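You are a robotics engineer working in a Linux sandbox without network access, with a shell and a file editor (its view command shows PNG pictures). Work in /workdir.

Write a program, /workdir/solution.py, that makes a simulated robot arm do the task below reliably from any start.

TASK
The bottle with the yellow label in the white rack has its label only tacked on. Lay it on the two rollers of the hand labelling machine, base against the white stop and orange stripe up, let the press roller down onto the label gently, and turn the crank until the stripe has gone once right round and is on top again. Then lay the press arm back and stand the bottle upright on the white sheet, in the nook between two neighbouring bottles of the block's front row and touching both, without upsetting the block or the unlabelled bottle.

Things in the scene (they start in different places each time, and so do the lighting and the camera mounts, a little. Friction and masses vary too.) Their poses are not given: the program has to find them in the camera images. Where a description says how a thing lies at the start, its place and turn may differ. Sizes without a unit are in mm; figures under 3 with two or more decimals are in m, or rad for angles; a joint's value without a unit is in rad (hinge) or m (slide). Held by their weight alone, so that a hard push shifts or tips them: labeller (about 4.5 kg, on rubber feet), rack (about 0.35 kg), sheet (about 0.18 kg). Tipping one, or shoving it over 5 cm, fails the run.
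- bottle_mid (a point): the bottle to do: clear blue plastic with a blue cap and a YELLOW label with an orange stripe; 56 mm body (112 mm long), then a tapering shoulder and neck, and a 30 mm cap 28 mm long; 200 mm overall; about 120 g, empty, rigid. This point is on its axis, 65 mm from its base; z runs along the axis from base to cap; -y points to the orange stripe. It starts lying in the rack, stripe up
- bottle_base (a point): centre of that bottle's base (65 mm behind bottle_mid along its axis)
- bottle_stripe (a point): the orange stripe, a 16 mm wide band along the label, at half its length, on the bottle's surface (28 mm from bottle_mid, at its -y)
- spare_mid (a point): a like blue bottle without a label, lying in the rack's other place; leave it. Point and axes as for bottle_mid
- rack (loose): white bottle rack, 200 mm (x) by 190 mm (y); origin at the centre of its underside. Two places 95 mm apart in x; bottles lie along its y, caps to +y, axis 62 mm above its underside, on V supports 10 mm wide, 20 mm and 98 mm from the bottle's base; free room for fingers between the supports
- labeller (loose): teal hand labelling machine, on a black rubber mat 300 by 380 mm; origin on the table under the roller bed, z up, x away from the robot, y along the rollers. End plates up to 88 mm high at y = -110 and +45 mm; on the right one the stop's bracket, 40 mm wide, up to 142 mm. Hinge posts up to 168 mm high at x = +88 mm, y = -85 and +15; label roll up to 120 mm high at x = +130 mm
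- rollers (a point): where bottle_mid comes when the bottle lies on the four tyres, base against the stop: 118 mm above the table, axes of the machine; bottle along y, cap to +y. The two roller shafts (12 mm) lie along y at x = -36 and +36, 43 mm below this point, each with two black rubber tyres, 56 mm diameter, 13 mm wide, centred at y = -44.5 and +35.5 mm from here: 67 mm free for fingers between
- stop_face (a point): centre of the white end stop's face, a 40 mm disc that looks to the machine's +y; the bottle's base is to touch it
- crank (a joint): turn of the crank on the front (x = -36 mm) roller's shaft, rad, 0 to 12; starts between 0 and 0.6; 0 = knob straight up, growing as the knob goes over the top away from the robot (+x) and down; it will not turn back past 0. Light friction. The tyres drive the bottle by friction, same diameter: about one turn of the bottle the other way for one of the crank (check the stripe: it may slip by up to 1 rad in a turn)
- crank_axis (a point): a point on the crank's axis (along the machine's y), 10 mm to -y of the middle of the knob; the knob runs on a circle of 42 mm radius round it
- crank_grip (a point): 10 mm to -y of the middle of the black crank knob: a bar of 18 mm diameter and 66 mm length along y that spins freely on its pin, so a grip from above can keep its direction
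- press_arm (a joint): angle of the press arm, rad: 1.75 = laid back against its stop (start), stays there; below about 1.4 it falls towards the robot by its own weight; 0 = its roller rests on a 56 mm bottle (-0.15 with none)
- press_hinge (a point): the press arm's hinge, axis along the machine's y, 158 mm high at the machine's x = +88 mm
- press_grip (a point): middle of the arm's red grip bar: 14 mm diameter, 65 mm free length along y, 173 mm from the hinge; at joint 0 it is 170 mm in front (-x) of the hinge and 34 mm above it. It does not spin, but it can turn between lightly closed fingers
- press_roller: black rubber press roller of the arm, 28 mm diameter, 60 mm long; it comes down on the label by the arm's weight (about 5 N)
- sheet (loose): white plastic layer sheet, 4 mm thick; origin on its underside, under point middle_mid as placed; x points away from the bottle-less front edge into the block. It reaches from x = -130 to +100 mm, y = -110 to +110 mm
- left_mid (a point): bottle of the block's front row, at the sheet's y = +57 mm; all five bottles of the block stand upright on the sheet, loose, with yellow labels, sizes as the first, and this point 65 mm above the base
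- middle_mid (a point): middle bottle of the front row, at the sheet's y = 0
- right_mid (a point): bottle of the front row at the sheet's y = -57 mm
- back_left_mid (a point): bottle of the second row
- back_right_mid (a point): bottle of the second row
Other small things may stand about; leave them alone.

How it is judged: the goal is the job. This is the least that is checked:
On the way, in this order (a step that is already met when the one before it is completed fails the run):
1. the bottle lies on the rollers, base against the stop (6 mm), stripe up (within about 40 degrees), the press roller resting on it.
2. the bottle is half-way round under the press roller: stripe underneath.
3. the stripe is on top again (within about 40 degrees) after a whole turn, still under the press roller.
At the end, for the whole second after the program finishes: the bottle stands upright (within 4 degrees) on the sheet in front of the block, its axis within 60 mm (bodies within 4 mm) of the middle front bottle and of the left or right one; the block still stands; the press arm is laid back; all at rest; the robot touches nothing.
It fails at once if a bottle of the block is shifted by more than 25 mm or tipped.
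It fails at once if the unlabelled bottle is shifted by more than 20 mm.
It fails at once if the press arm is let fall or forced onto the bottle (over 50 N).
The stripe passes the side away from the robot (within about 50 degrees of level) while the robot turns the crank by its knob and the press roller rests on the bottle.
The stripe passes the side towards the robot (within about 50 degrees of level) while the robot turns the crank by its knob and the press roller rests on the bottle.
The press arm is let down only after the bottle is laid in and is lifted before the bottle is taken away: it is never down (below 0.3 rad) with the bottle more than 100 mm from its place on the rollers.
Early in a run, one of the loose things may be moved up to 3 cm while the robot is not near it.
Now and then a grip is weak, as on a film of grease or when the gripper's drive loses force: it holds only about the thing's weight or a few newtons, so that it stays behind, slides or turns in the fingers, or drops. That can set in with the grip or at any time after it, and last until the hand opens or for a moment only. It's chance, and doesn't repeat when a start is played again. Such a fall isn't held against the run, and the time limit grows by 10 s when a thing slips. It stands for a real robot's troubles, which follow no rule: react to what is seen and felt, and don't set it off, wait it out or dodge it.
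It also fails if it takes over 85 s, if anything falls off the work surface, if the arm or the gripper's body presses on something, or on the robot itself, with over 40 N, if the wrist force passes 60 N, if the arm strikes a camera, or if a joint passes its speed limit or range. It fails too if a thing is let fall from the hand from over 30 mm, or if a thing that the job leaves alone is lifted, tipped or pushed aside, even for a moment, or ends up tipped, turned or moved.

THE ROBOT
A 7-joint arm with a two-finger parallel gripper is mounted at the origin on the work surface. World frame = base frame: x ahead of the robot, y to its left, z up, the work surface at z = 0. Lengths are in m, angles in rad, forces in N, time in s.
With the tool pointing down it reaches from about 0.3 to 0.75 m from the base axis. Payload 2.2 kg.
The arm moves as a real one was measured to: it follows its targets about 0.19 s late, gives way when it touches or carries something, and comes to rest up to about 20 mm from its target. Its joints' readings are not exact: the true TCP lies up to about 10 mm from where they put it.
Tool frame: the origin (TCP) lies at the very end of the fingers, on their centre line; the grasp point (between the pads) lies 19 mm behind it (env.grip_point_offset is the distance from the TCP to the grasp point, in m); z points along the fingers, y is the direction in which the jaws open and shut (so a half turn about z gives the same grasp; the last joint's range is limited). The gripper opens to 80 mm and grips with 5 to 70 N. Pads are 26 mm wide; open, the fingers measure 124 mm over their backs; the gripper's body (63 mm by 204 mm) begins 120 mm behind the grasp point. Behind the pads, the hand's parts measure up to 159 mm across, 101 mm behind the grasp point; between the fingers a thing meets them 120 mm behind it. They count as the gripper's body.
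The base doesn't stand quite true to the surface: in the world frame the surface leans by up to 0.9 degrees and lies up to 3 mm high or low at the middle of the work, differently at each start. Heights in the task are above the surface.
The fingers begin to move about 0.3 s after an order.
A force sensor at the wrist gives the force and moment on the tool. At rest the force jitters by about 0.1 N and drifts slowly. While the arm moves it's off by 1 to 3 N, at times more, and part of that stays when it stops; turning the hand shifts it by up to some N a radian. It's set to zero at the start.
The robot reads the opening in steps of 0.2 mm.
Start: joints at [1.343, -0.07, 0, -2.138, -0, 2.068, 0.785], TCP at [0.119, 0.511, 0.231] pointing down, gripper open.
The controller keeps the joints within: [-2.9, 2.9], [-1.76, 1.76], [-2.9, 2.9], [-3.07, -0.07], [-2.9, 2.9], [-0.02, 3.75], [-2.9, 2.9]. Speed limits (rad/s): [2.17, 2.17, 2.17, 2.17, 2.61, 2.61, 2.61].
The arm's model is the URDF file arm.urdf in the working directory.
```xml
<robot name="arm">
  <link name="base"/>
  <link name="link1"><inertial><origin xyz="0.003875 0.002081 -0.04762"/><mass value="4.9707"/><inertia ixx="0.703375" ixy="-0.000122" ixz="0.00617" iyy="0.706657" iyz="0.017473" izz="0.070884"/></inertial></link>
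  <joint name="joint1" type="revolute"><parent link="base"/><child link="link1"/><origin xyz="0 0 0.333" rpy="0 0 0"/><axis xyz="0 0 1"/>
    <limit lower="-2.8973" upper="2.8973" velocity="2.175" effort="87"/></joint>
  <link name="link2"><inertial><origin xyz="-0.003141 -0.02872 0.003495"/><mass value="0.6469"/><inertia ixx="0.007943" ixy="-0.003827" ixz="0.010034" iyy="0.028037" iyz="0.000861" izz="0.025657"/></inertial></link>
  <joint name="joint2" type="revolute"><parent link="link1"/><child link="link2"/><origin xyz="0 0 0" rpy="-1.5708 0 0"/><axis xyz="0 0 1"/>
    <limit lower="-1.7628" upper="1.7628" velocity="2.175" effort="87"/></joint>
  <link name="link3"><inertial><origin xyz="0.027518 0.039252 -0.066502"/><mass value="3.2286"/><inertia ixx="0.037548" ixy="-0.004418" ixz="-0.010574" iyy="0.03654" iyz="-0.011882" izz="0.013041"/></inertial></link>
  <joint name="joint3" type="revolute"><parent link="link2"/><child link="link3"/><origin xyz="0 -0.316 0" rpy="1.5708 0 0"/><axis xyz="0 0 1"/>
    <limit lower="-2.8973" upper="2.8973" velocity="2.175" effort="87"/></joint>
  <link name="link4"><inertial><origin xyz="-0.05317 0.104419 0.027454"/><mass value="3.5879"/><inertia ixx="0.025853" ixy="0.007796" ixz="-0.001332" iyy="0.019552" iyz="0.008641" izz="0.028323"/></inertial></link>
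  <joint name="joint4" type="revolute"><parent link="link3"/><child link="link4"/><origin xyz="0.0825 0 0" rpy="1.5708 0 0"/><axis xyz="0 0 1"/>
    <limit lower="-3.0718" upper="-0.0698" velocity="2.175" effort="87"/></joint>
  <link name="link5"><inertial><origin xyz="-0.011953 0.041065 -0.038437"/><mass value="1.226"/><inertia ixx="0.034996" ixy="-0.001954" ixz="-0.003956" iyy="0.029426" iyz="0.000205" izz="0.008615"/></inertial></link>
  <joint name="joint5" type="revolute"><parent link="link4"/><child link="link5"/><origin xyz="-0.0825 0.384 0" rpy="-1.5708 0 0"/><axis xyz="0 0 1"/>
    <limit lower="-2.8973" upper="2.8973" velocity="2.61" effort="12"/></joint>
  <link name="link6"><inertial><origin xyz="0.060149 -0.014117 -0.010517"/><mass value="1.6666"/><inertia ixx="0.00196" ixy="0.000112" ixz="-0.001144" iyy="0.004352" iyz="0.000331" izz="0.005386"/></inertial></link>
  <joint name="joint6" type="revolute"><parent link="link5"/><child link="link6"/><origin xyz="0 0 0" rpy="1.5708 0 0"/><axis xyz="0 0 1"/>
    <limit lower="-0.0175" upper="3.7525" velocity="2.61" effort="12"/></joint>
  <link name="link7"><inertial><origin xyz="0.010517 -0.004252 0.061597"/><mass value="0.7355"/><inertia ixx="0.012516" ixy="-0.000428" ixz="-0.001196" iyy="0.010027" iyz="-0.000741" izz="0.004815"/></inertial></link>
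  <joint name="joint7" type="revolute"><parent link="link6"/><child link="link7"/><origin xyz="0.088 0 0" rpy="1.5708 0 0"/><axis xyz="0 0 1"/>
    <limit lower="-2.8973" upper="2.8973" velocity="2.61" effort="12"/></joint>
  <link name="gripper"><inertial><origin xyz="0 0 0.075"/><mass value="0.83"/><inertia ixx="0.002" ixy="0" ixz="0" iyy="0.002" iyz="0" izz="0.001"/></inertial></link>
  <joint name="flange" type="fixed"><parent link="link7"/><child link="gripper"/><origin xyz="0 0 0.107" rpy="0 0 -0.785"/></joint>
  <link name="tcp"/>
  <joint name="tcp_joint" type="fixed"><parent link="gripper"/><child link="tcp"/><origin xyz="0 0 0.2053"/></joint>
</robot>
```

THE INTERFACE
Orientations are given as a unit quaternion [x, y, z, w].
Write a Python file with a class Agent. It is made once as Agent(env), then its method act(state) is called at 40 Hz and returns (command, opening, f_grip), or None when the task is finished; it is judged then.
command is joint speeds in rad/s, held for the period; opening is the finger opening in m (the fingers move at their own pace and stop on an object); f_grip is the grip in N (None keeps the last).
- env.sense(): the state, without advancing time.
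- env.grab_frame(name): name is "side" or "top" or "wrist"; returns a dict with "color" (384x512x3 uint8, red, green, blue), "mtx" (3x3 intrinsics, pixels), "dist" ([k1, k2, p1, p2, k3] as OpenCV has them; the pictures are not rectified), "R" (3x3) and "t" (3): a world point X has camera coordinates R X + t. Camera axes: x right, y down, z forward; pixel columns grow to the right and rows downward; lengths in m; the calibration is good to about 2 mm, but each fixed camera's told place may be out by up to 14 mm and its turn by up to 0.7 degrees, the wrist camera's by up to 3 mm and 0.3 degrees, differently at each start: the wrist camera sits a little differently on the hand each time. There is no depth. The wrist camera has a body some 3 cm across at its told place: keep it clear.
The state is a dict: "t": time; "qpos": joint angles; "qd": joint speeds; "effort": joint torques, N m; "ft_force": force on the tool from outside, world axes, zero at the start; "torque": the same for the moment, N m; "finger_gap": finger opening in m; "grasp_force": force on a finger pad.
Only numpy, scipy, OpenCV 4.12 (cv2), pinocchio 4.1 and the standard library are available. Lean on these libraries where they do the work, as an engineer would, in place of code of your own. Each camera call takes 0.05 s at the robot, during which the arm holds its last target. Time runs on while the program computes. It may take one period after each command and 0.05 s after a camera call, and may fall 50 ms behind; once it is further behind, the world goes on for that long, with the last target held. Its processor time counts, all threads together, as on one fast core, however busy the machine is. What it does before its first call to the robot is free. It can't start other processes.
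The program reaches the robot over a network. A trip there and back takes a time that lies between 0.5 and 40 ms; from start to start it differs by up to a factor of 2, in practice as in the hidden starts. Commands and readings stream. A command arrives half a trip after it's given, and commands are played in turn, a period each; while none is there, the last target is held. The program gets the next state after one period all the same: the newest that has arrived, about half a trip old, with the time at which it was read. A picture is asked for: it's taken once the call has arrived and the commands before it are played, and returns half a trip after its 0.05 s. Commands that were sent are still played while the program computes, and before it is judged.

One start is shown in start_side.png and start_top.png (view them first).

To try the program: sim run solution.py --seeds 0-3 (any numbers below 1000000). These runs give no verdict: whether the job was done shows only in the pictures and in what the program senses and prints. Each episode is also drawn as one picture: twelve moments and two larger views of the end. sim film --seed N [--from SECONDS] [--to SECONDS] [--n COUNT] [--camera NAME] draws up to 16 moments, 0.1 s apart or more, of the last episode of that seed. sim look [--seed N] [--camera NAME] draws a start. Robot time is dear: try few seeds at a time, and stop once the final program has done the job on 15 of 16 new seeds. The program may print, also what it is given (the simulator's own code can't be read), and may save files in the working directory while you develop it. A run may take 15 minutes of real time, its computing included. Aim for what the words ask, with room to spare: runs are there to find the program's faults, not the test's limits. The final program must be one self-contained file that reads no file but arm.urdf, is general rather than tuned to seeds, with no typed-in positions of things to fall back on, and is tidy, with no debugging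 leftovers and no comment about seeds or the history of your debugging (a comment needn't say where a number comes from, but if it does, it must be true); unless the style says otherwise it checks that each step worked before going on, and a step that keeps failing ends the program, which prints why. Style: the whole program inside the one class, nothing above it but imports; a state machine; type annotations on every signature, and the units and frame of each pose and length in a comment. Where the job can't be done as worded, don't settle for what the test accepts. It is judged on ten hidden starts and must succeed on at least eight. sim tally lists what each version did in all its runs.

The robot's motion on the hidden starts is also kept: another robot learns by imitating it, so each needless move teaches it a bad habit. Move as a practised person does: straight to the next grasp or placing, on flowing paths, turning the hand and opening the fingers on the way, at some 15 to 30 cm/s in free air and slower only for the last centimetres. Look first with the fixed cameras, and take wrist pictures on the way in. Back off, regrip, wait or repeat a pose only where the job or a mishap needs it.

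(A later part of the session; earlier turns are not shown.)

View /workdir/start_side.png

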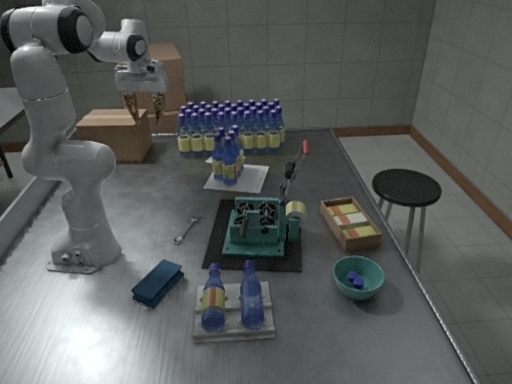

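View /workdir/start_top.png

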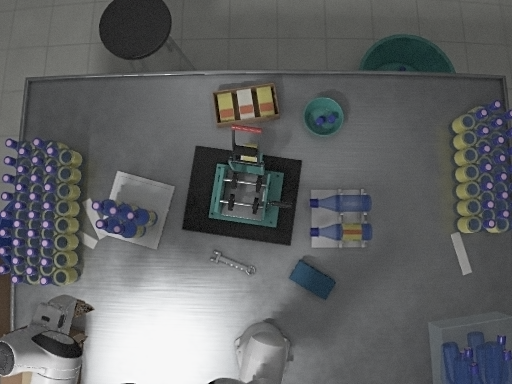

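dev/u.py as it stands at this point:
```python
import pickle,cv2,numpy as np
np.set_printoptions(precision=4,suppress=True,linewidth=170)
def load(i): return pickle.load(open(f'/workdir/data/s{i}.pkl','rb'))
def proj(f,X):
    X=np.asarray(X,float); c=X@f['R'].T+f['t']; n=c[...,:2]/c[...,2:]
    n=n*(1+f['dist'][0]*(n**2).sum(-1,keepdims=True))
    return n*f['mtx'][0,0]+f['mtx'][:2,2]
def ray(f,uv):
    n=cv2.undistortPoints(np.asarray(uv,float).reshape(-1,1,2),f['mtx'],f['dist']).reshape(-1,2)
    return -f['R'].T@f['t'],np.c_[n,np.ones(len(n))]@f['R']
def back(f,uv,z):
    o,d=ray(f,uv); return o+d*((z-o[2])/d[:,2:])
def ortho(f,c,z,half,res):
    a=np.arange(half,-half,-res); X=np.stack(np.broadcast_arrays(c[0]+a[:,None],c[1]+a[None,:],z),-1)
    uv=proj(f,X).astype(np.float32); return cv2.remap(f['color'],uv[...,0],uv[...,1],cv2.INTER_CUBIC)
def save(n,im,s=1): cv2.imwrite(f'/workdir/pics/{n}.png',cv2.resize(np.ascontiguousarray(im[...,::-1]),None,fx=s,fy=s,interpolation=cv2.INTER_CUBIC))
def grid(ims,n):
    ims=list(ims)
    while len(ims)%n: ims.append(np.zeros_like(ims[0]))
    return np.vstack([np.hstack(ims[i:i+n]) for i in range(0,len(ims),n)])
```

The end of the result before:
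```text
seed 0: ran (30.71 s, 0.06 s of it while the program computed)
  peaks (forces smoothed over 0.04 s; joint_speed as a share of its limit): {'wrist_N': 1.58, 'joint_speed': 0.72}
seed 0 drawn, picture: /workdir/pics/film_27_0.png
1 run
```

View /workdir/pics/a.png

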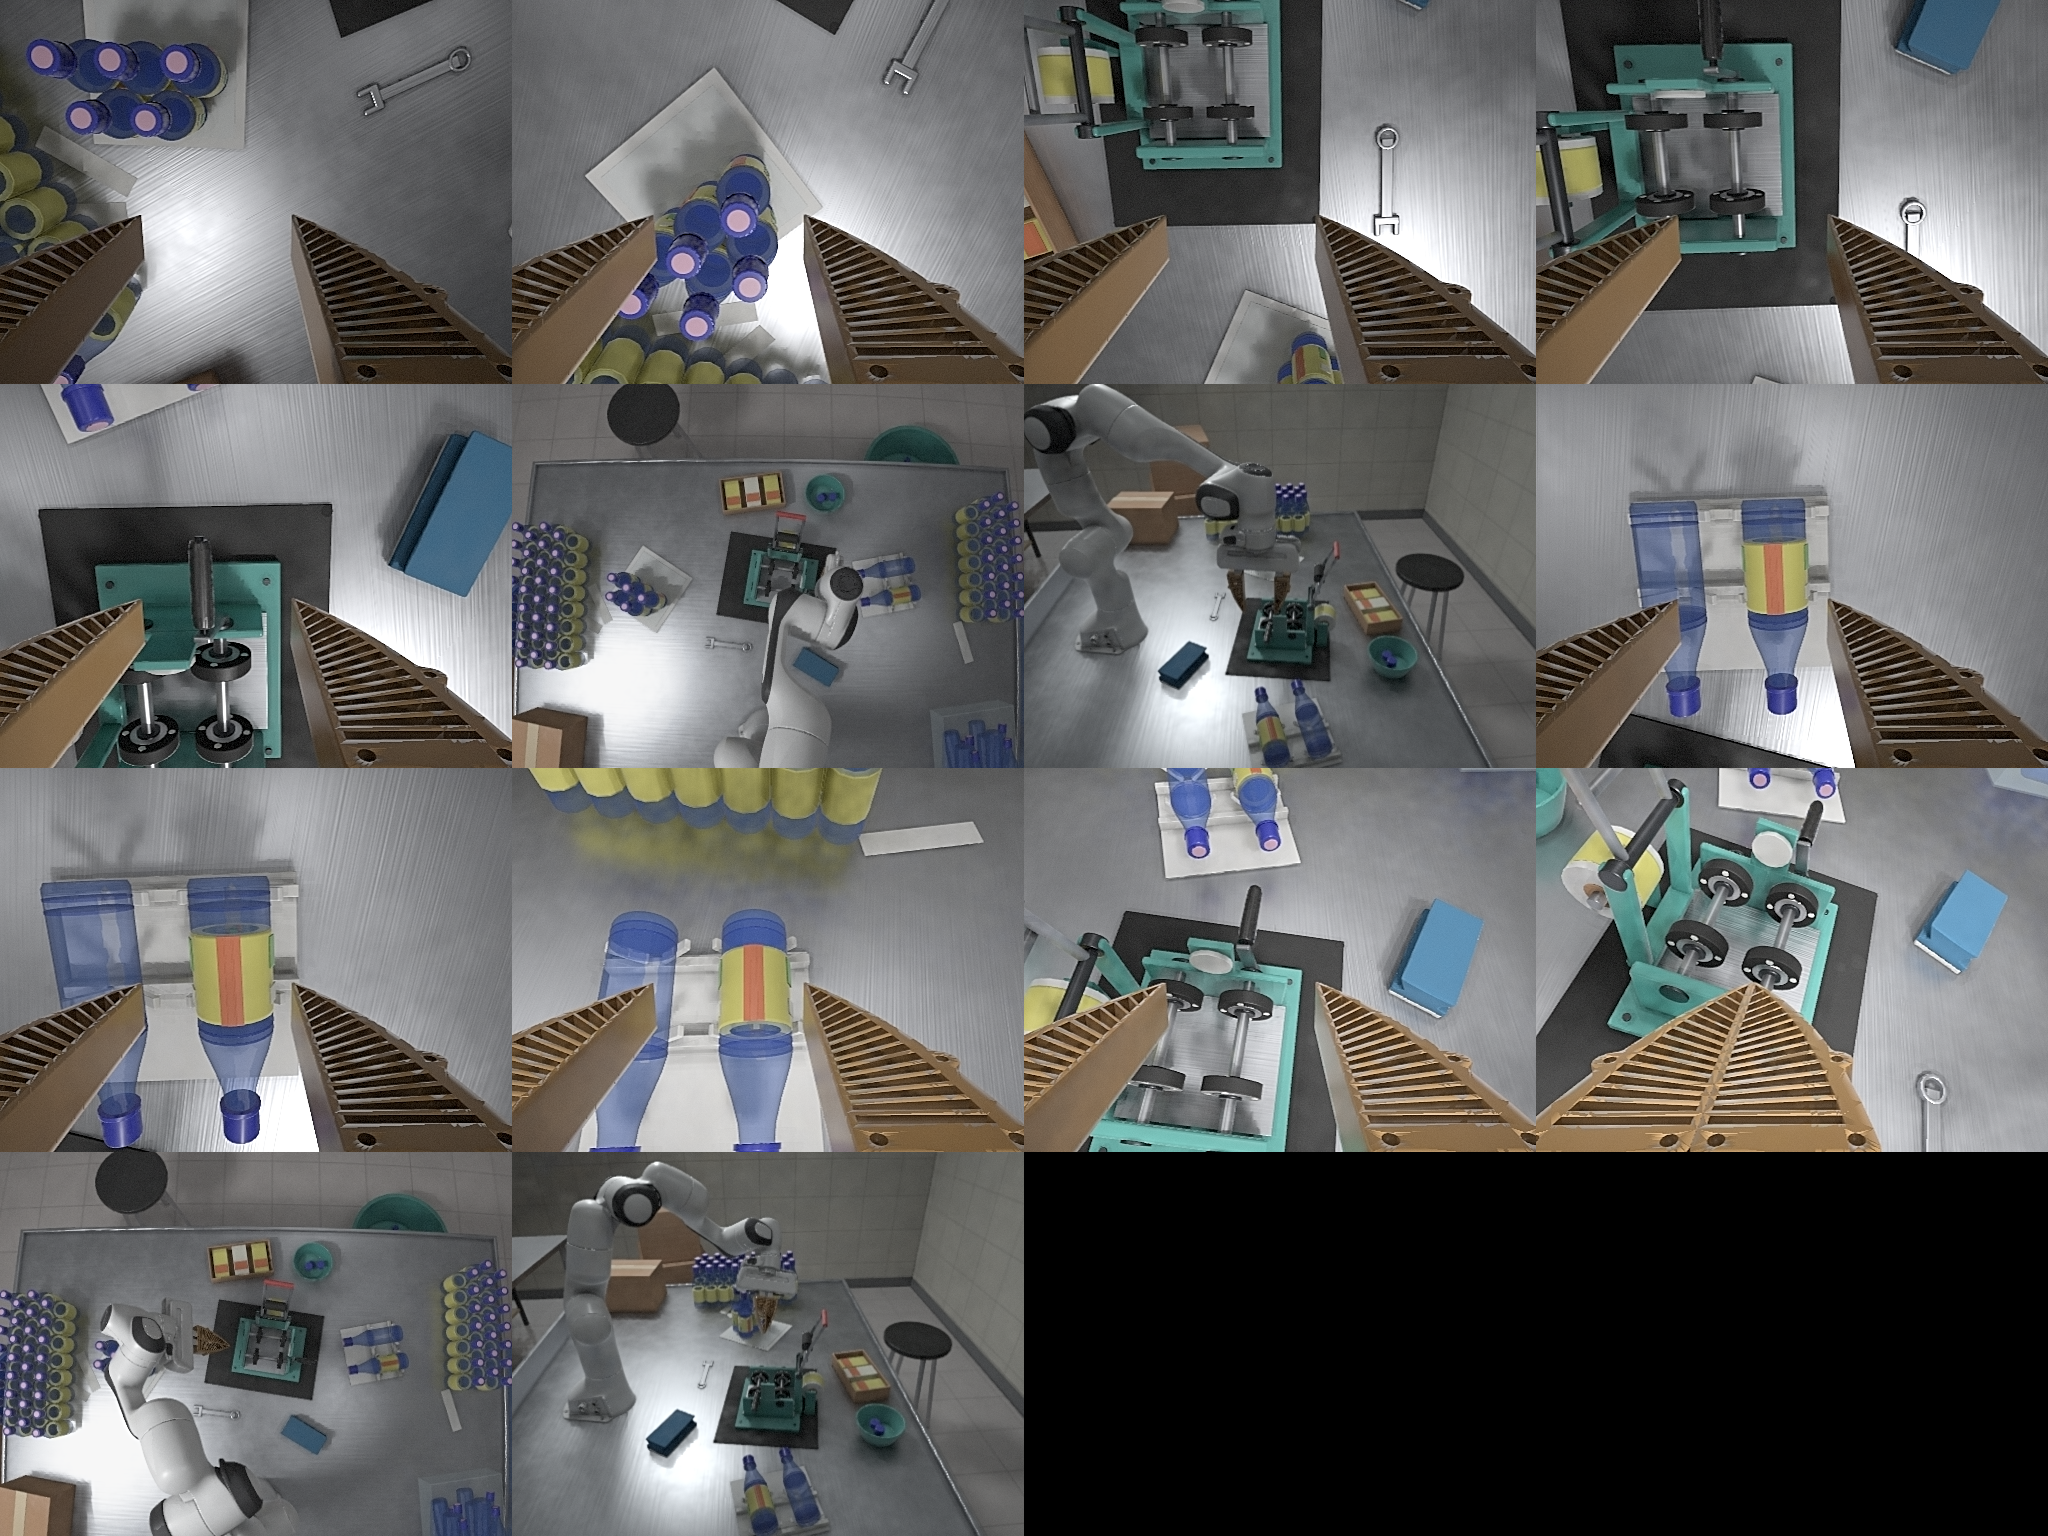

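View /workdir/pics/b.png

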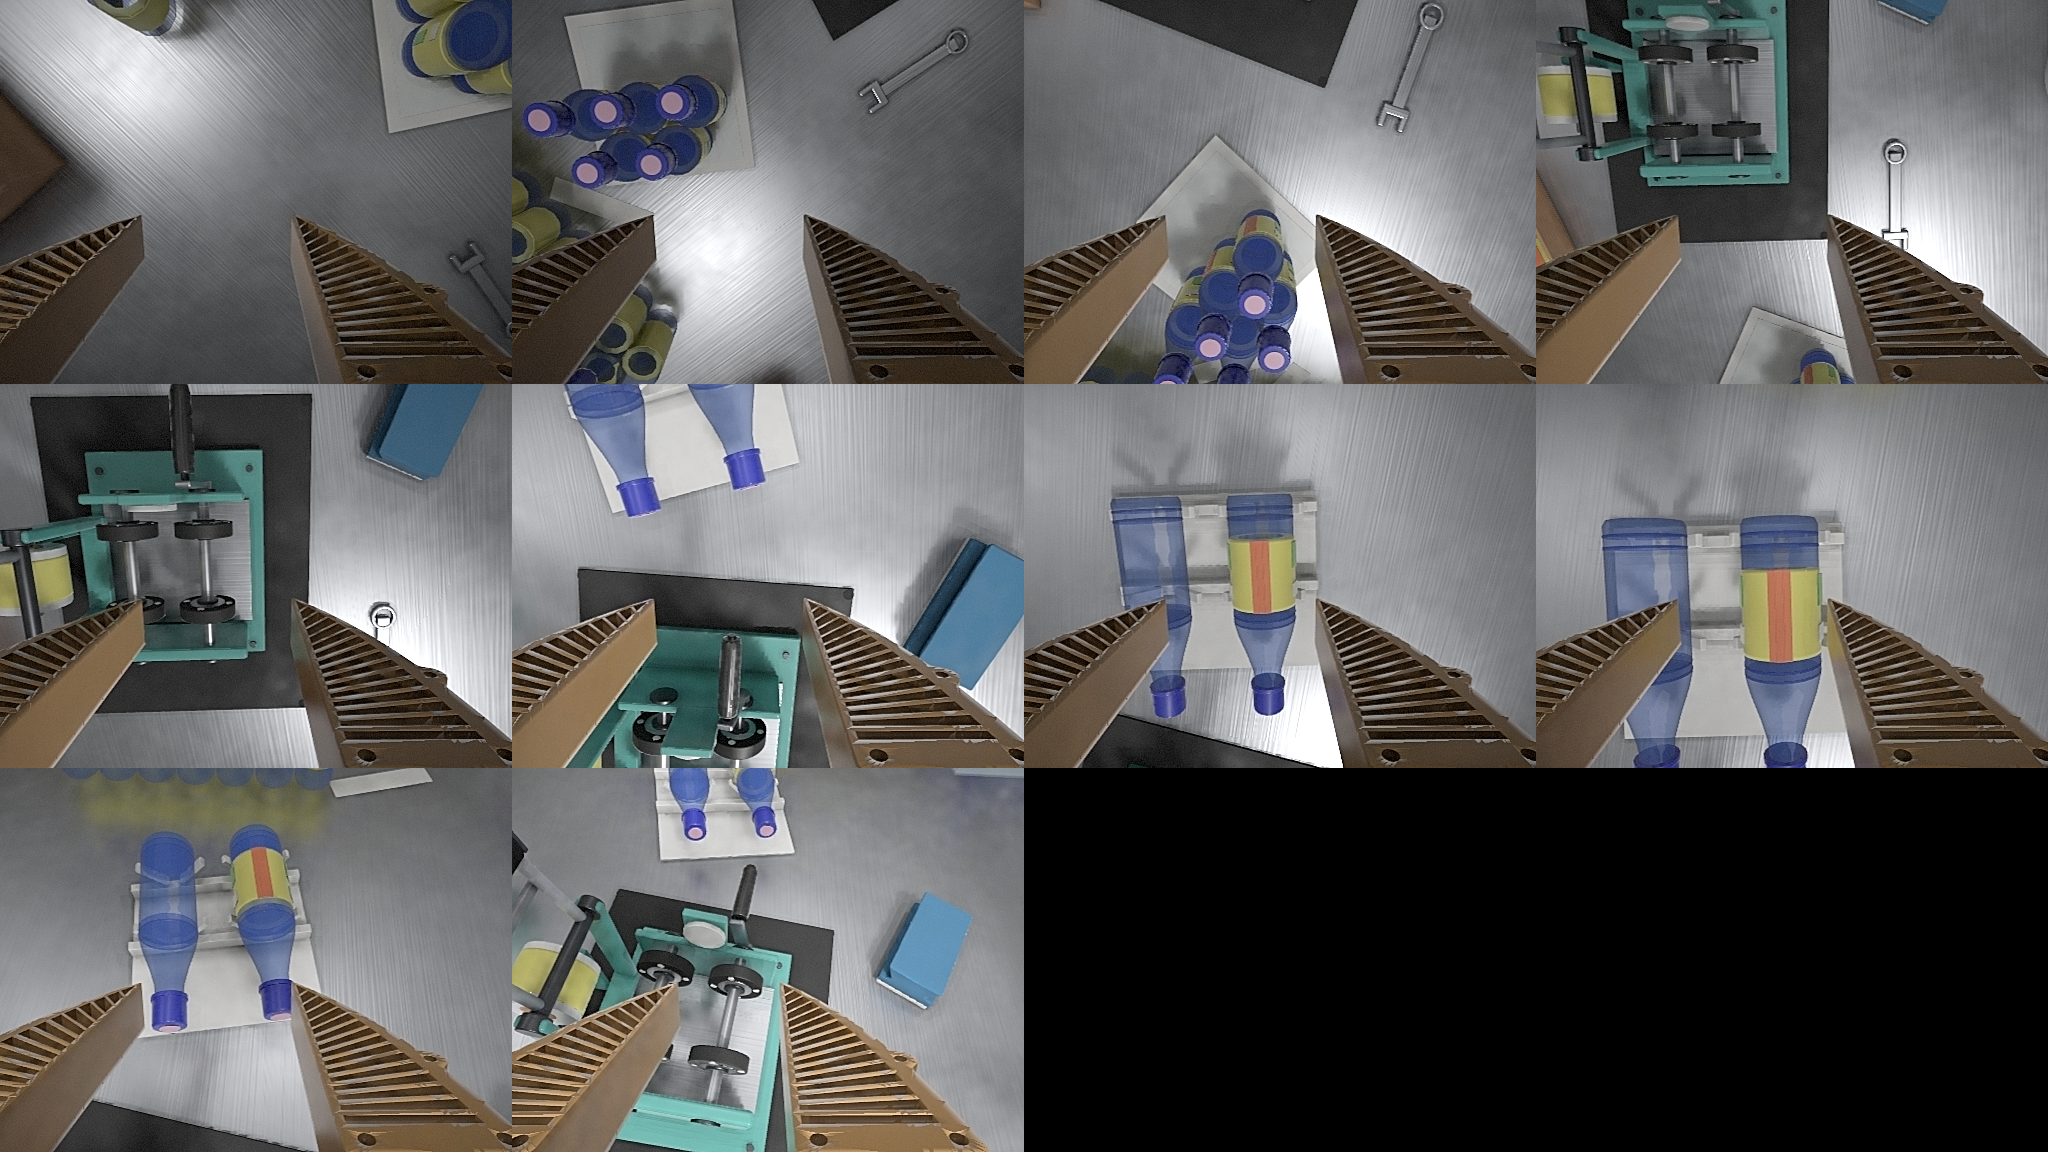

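```bash
cd /workdir/dev; cat >> u.py <<'E'
import pinocchio as pin
_m=pin.buildModelFromUrdf('/workdir/arm.urdf');_D=_m.createData();_f=_m.getFrameId('tcp')
def fk(q):
    pin.framesForwardKinematics(_m,_D,np.asarray(q));T=_D.oMf[_f];return T.translation.copy(),T.rotation.copy()
def plot(t,rows,name,W=1800,H=200,marks=()):
    cols=[(220,0,0),(0,150,0),(0,0,255),(200,150,0),(160,0,200),(0,170,170),(0,0,0)];out=[]
    t=np.asarray(t)
    for title,Y in rows:
        Y=np.asarray(Y,float).reshape(len(t),-1);im=np.full((H,W,3),255,np.uint8);lo,hi=np.nanmin(Y),np.nanmax(Y);hi+=1e-9
        X=lambda a:((a-t[0])/(t[-1]-t[0])*(W-70)+60);V=lambda y:H-12-(y-lo)/(hi-lo)*(H-24)
        st=10**np.floor(np.log10((hi-lo)/2.5));st*=[1,2,5][int(np.searchsorted([8,16],(hi-lo)/st))]
        for y in np.arange(np.ceil(lo/st)*st,hi,st):
            cv2.line(im,(60,int(V(y))),(W,int(V(y))),(225,225,225));cv2.putText(im,'%.4g'%round(y,6),(0,int(V(y))+4),0,.4,(0,0,0))
        for a in np.arange(np.ceil(t[0]),t[-1],1):
            cv2.line(im,(int(X(a)),0),(int(X(a)),H),(225,225,225));cv2.putText(im,'%d'%a,(int(X(a)),H-1),0,.35,(0,0,0))
        for a,s in marks:
            if t[0]<=a<=t[-1]: cv2.line(im,(int(X(a)),0),(int(X(a)),H),(255,150,150));cv2.putText(im,s,(int(X(a)),24),0,.35,(150,0,0))
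        for k in range(Y.shape[1]): cv2.polylines(im,[np.c_[X(t),V(np.nan_to_num(Y[:,k]))].astype(np.int32)],False,cols[k%7],1,cv2.LINE_AA)
        cv2.putText(im,title,(70,12),0,.45,(0,0,0));im[-1]=0;out.append(im)
    save(name,np.vstack(out))
E
python3 - <<'E'
from u import *
log,fr=pickle.load(open('../data/probe.pkl','rb'))
t=np.array([l[0]['t'] for l in log]);q=np.array([l[0]['qpos'] for l in log]);qt=np.array([l[1] for l in log]);qd=np.array([l[0]['qd'] for l in log])
F=np.array([l[0]['ft_force'] for l in log]);M=np.array([l[0]['torque'] for l in log]);ef=np.array([l[0]['effort'] for l in log])
qdl=np.array([np.interp(t-0.19,t,qt[:,k]) for k in range(7)]).T
p=np.array([fk(a)[0] for a in q]);pt=np.array([fk(a)[0] for a in qt]);pd=np.array([fk(a)[0] for a in qdl])
g=np.array([pin.computeGeneralizedGravity(_m,_D,a).copy() for a in q]) if 0 else None
plot(t,[('q-qdel',q-qdl),('qd',qd),('p-pdel mm',(p-pd)*1e3),('F',F),('M',M),('gap',[[l[0]['finger_gap'],l[2]] for l in log]),('gf',[l[0]['grasp_force'] for l in log])],'a',H=220)
k=(t>14)&(t<24)
plot(t[k],[('xyz'[i],np.c_[pt[k,i],p[k,i]]*1e3) for i in range(3)]+[('q%d'%i,np.c_[qt[k,i],q[k,i]]*1e3) for i in (0,1,3,5)],'b',H=180)
print(np.diff(t)[70:100])
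for s0,c,f,s1 in fr:
    if c[0]=='w':
        o=-f['R'].T@f['t']
        def cam(q): a,b=fk(q);return a+b@np.array([0.065,0.0224,-0.1848])
        tt=np.arange(s0['t']-.1,s0['t']+.25,.002);e=[np.linalg.norm(cam([np.interp(x,t,q[:,j]) for j in range(7)])-o) for x in tt]
        print(c,round(s0['t'],3),round(s1['t'],3),round(tt[np.argmin(e)]-s0['t'],3),round(min(e)*1e3,2),(fk(s1['qpos'])[1].T@(o-fk(s1['qpos'])[0])*1e3))
E
```

View /workdir/pics/a.png

View /workdir/pics/b.png

```text
[0.025  0.025  0.025  0.025  0.025  0.025  0.025  0.025  0.025  0.025  0.025  0.025  0.025  0.025  0.025  0.025  0.025  0.025  0.0833 0.025  0.025  0.025  0.025  0.025
 0.025  0.025  0.025  0.025  0.025  0.025 ]
wristmoving 0.8 0.85 0.0 0.07 [  62.8502    2.4864 -177.1524]
wrist 2.25 2.308 0.108 0.04 [  64.9768   22.4199 -184.7949]
wristmoving 2.908 2.958 -0.0 0.05 [  59.1577   23.1713 -188.3062]
wrist 4.158 4.208 0.23 0.02 [  64.9491   22.4121 -184.806 ]
wristmoving 5.008 5.058 -0.0 0.06 [  48.4309   18.3203 -182.8337]
wrist 6.458 6.517 -0.026 0.03 [  64.9269   22.4304 -184.8304]
wristmoving 7.017 7.067 -0.0 0.05 [  59.1676   23.2258 -190.0822]
wrist 8.167 8.217 0.176 0.03 [  64.9328   22.4261 -184.8134]
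wristmoving 8.717 8.767 0.0 0.07 [  55.3579   23.7597 -188.1715]
wrist 9.867 9.925 0.234 0.04 [  64.9289   22.4016 -184.8221]
wristmoving 10.825 10.875 0.0 0.07 [  49.6517   24.4795 -184.761 ]
wrist 12.275 12.333 0.132 0.05 [  64.9656   22.4316 -184.8206]
wristmoving 12.833 12.883 0.0 0.07 [  64.7448   22.5038 -189.3439]
wrist 14.883 14.933 0.124 0.05 [  64.9734   22.4579 -184.8061]
wristmoving 22.633 22.683 -0.0 0.07 [  74.561    24.5871 -179.326 ]
wrist 23.983 24.042 0.204 0.05 [  64.9558   22.4315 -184.8118]
wristmoving 25.042 25.092 -0.0 0.05 [  76.1871   24.996  -169.6891]
wrist 26.692 26.742 0.04 0.01 [  64.991    22.401  -184.8025]
wristmoving 27.342 27.392 -0.0 0.04 [  72.8852   25.4641 -181.9089]
wrist 29.192 29.25 -0.076 0.02 [  64.9696   22.4173 -184.8226]
```

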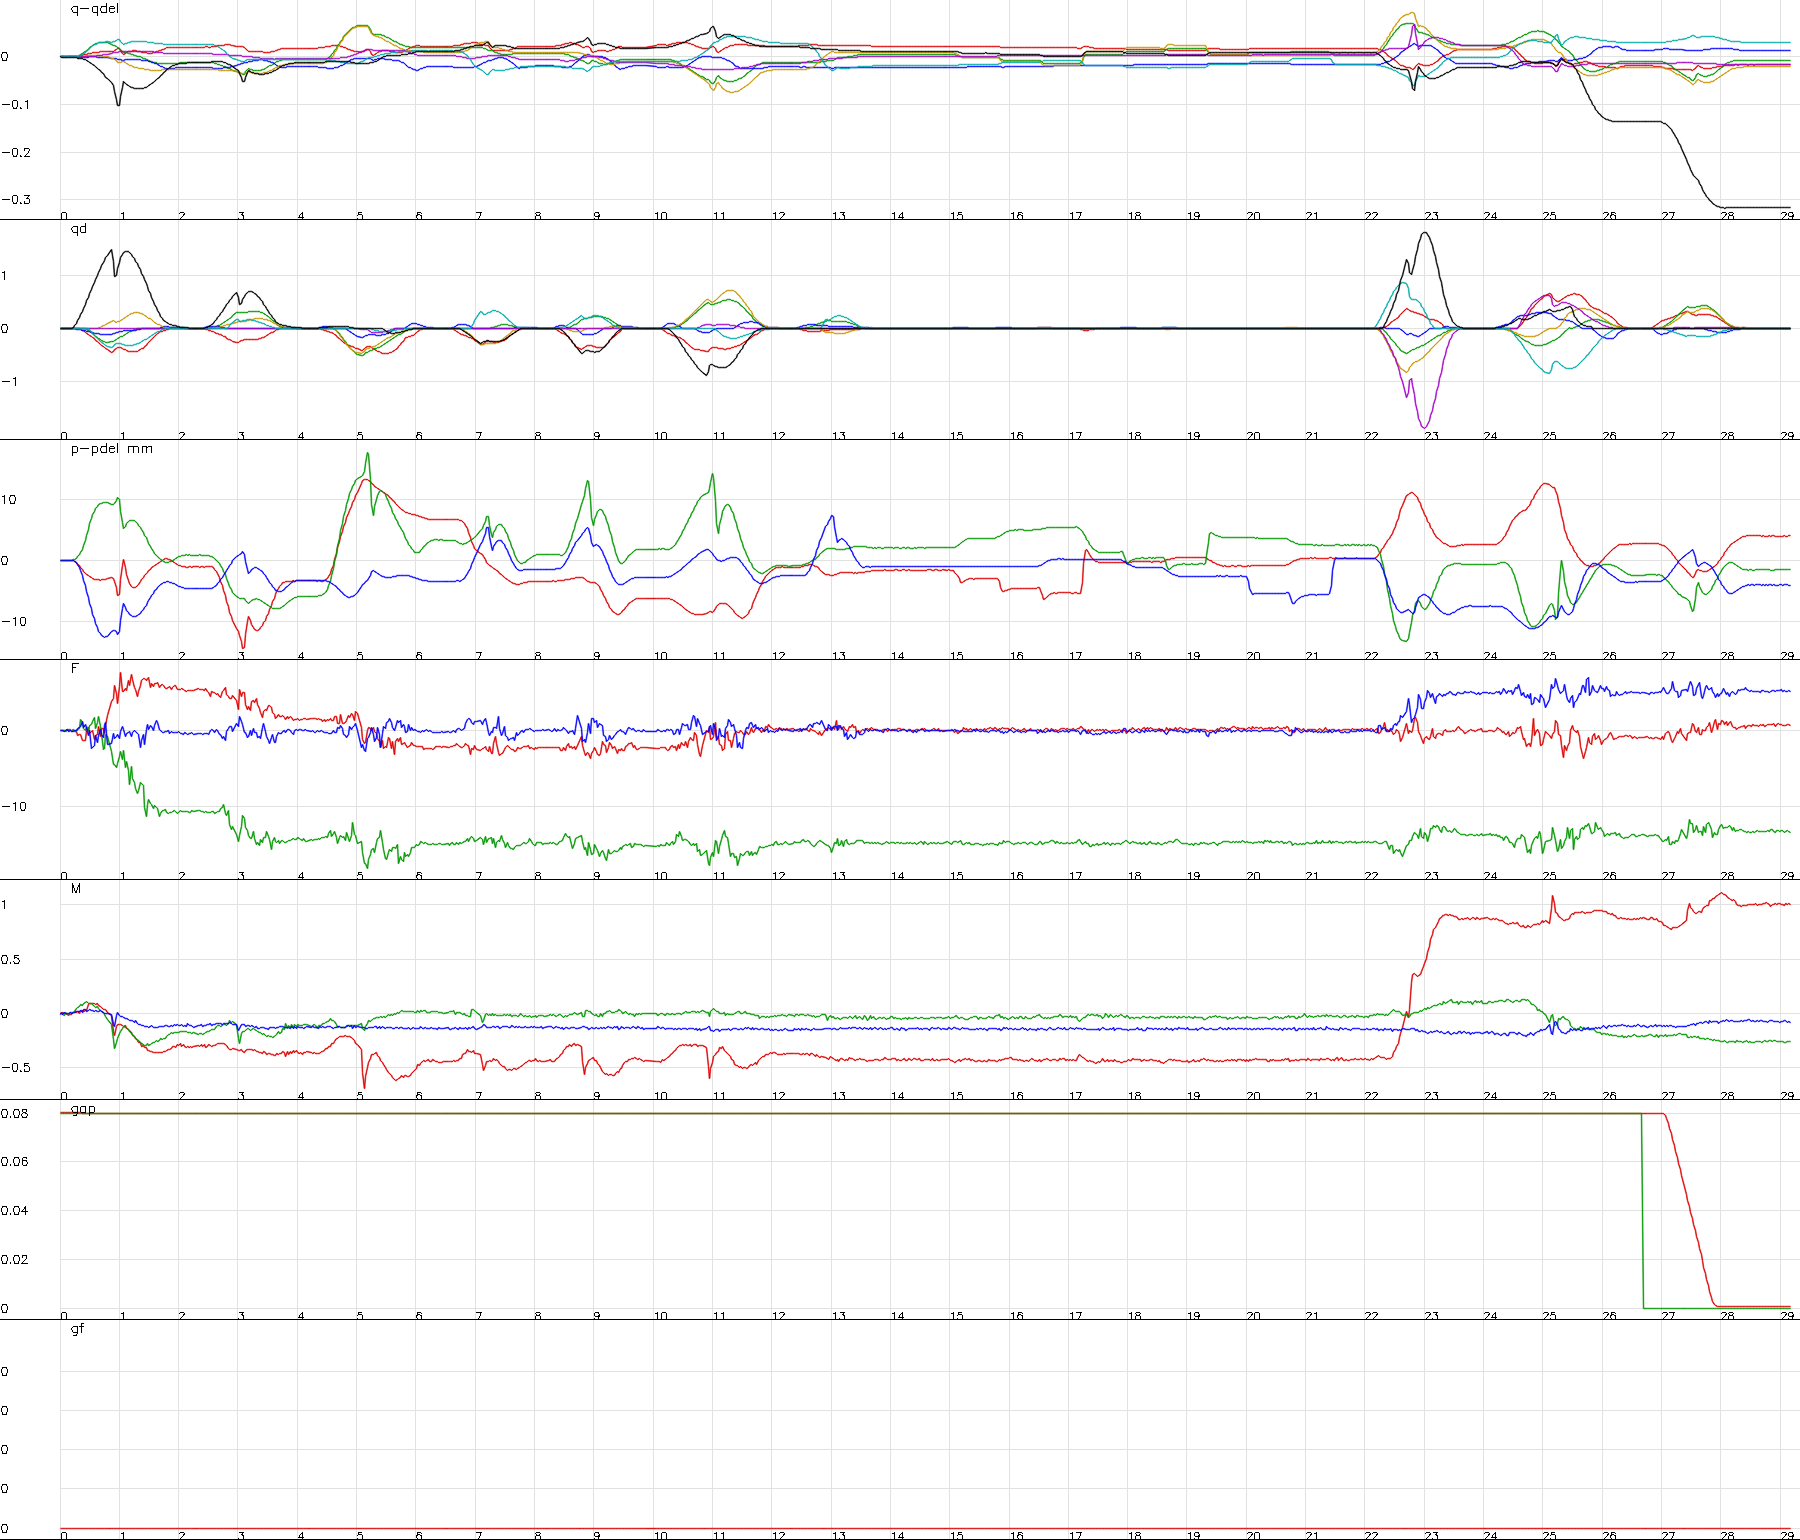

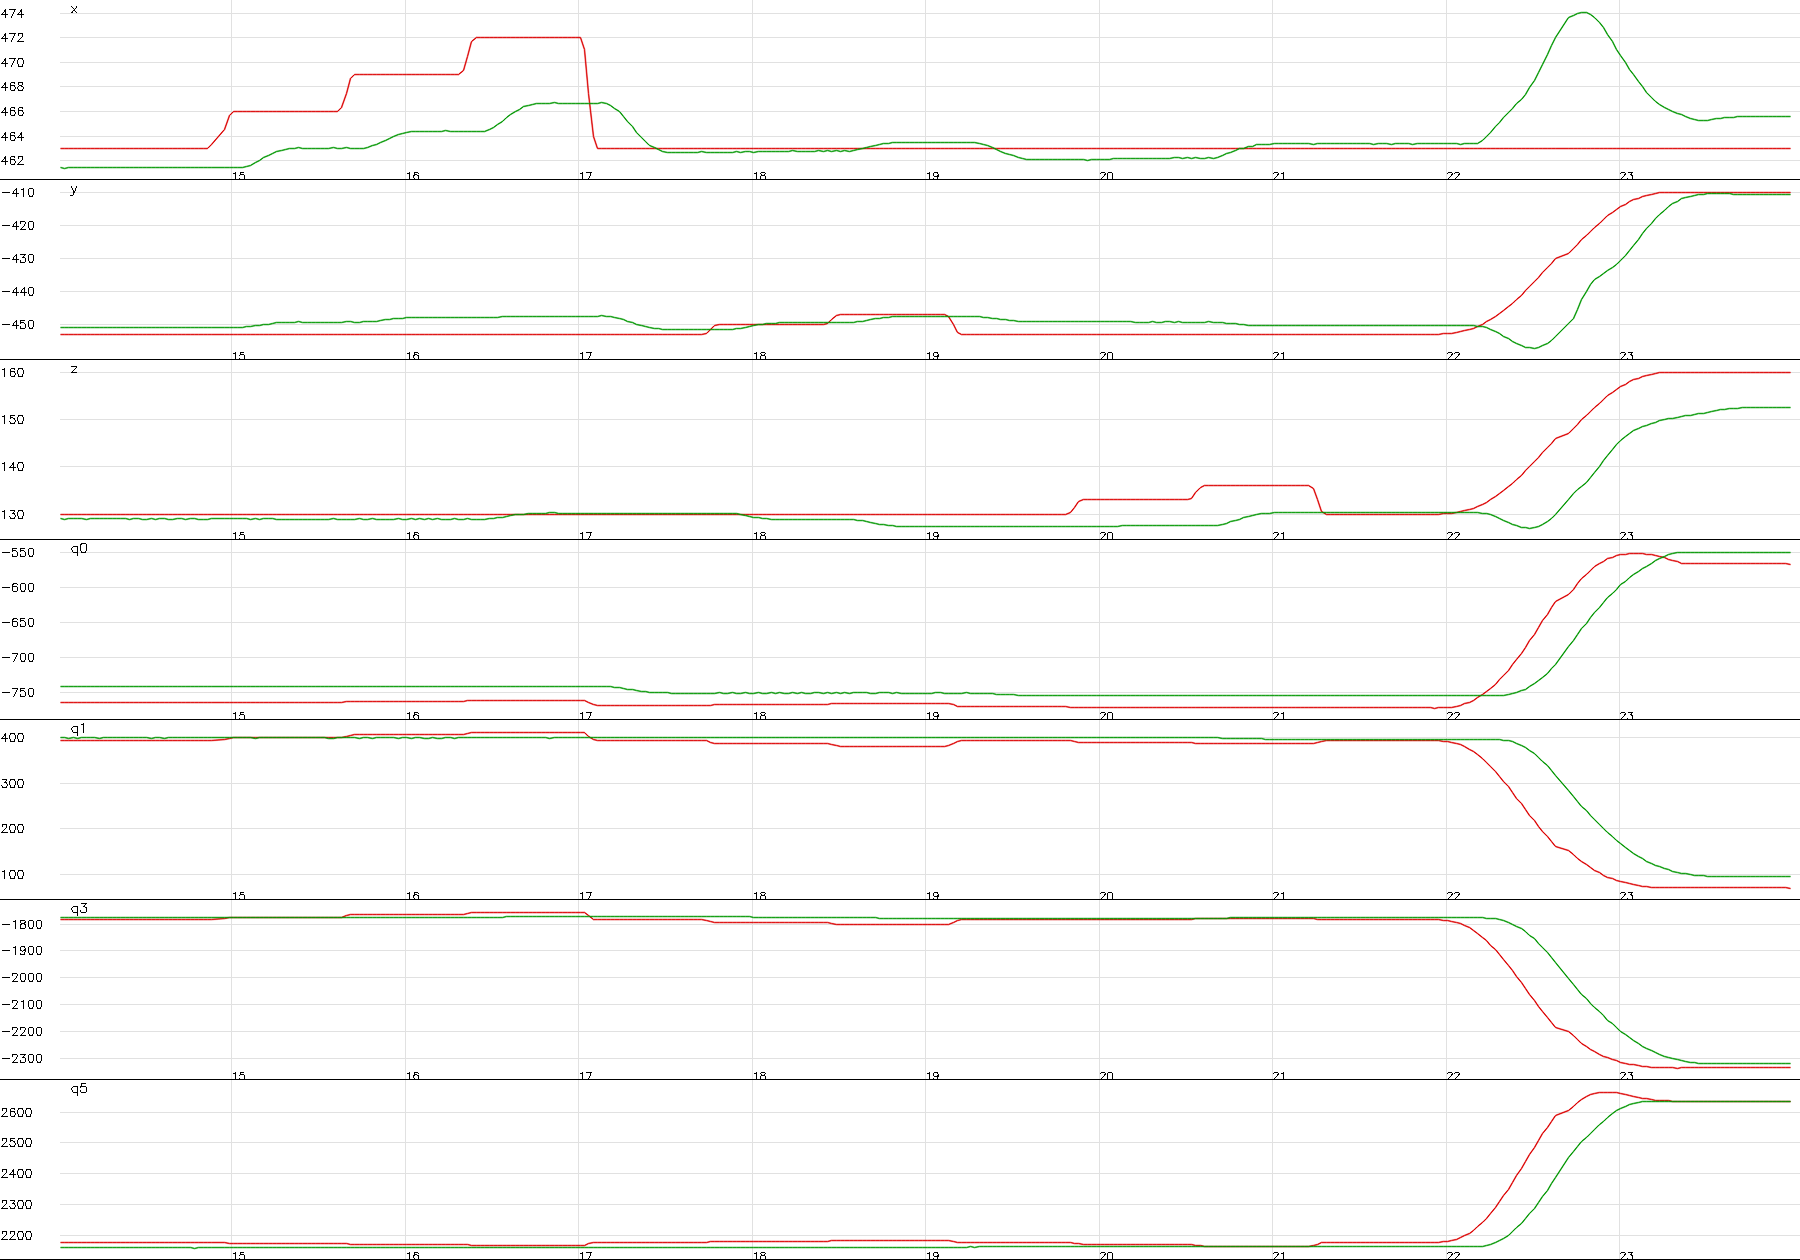

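```bash
cd /workdir/dev; cat > ident.py <<'E'
from u import *
from scipy.optimize import least_squares
log,fr=pickle.load(open('../data/probe.pkl','rb'))
log=[l for l in log if l[0]['t']<25]
t=np.array([l[0]['t'] for l in log]);q=np.array([l[0]['qpos'] for l in log]);qt=np.array([l[1] for l in log]);qd=np.array([l[0]['qd'] for l in log])
ef=np.array([l[0]['effort'] for l in log])
qdd=np.gradient(qd,t,axis=0)
g=np.array([pin.computeGeneralizedGravity(_m,_D,a).copy() for a in q])
idn=np.array([pin.rnea(_m,_D,a,b,c).copy() for a,b,c in zip(q,qd,qdd)])
plot(t,[('j%d tau-g, qd*2'%i,np.c_[(ef-g)[:,i],(ef-idn)[:,i],qd[:,i]]) for i in range(7)],'a')
J=np.array([pin.computeFrameJacobian(_m,_D,a,_f,pin.LOCAL_WORLD_ALIGNED).copy() for a in q])
Rs=np.array([fk(a)[1] for a in q])
def res(x,off,dl):
    e=np.array([np.interp(t-dl,t,qt[:,k]) for k in range(7)]).T-q
    JJ=J.copy(); r=-Rs[:,:,2]*off
    JJ[:,:3]+=np.cross(J[:,3:].transpose(0,2,1),r[:,None,:]).transpose(0,2,1)
    Kx=np.r_[[x[14]]*3,[x[15]]*3];Dx=np.r_[[x[16]]*3,[x[17]]*3]
    w=Kx*np.einsum('nij,nj->ni',JJ,e)-Dx*np.einsum('nij,nj->ni',JJ,qd)
    return (x[:7]*e-x[7:14]*qd+np.einsum('nji,nj->ni',JJ,w)+x[18:25]-(ef-g)).ravel()
for off in (0,.1,.2053):
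  for dl in (0.0,0.025,0.04,0.05,0.075,0.1):
    r=least_squares(res,np.ones(25),args=(off,dl),loss='soft_l1',f_scale=.2);print(off,dl,round(r.cost,1),np.round(r.x,1))
E
python3 ident.py
```

View /workdir/pics/a.png

```text
Traceback (most recent call last):
  File "/workdir/dev/ident.py", line 8, in <module>
    g=np.array([pin.computeGeneralizedGravity(_m,_D,a).copy() for a in q])
                                              ^^
NameError: name '_m' is not defined
```

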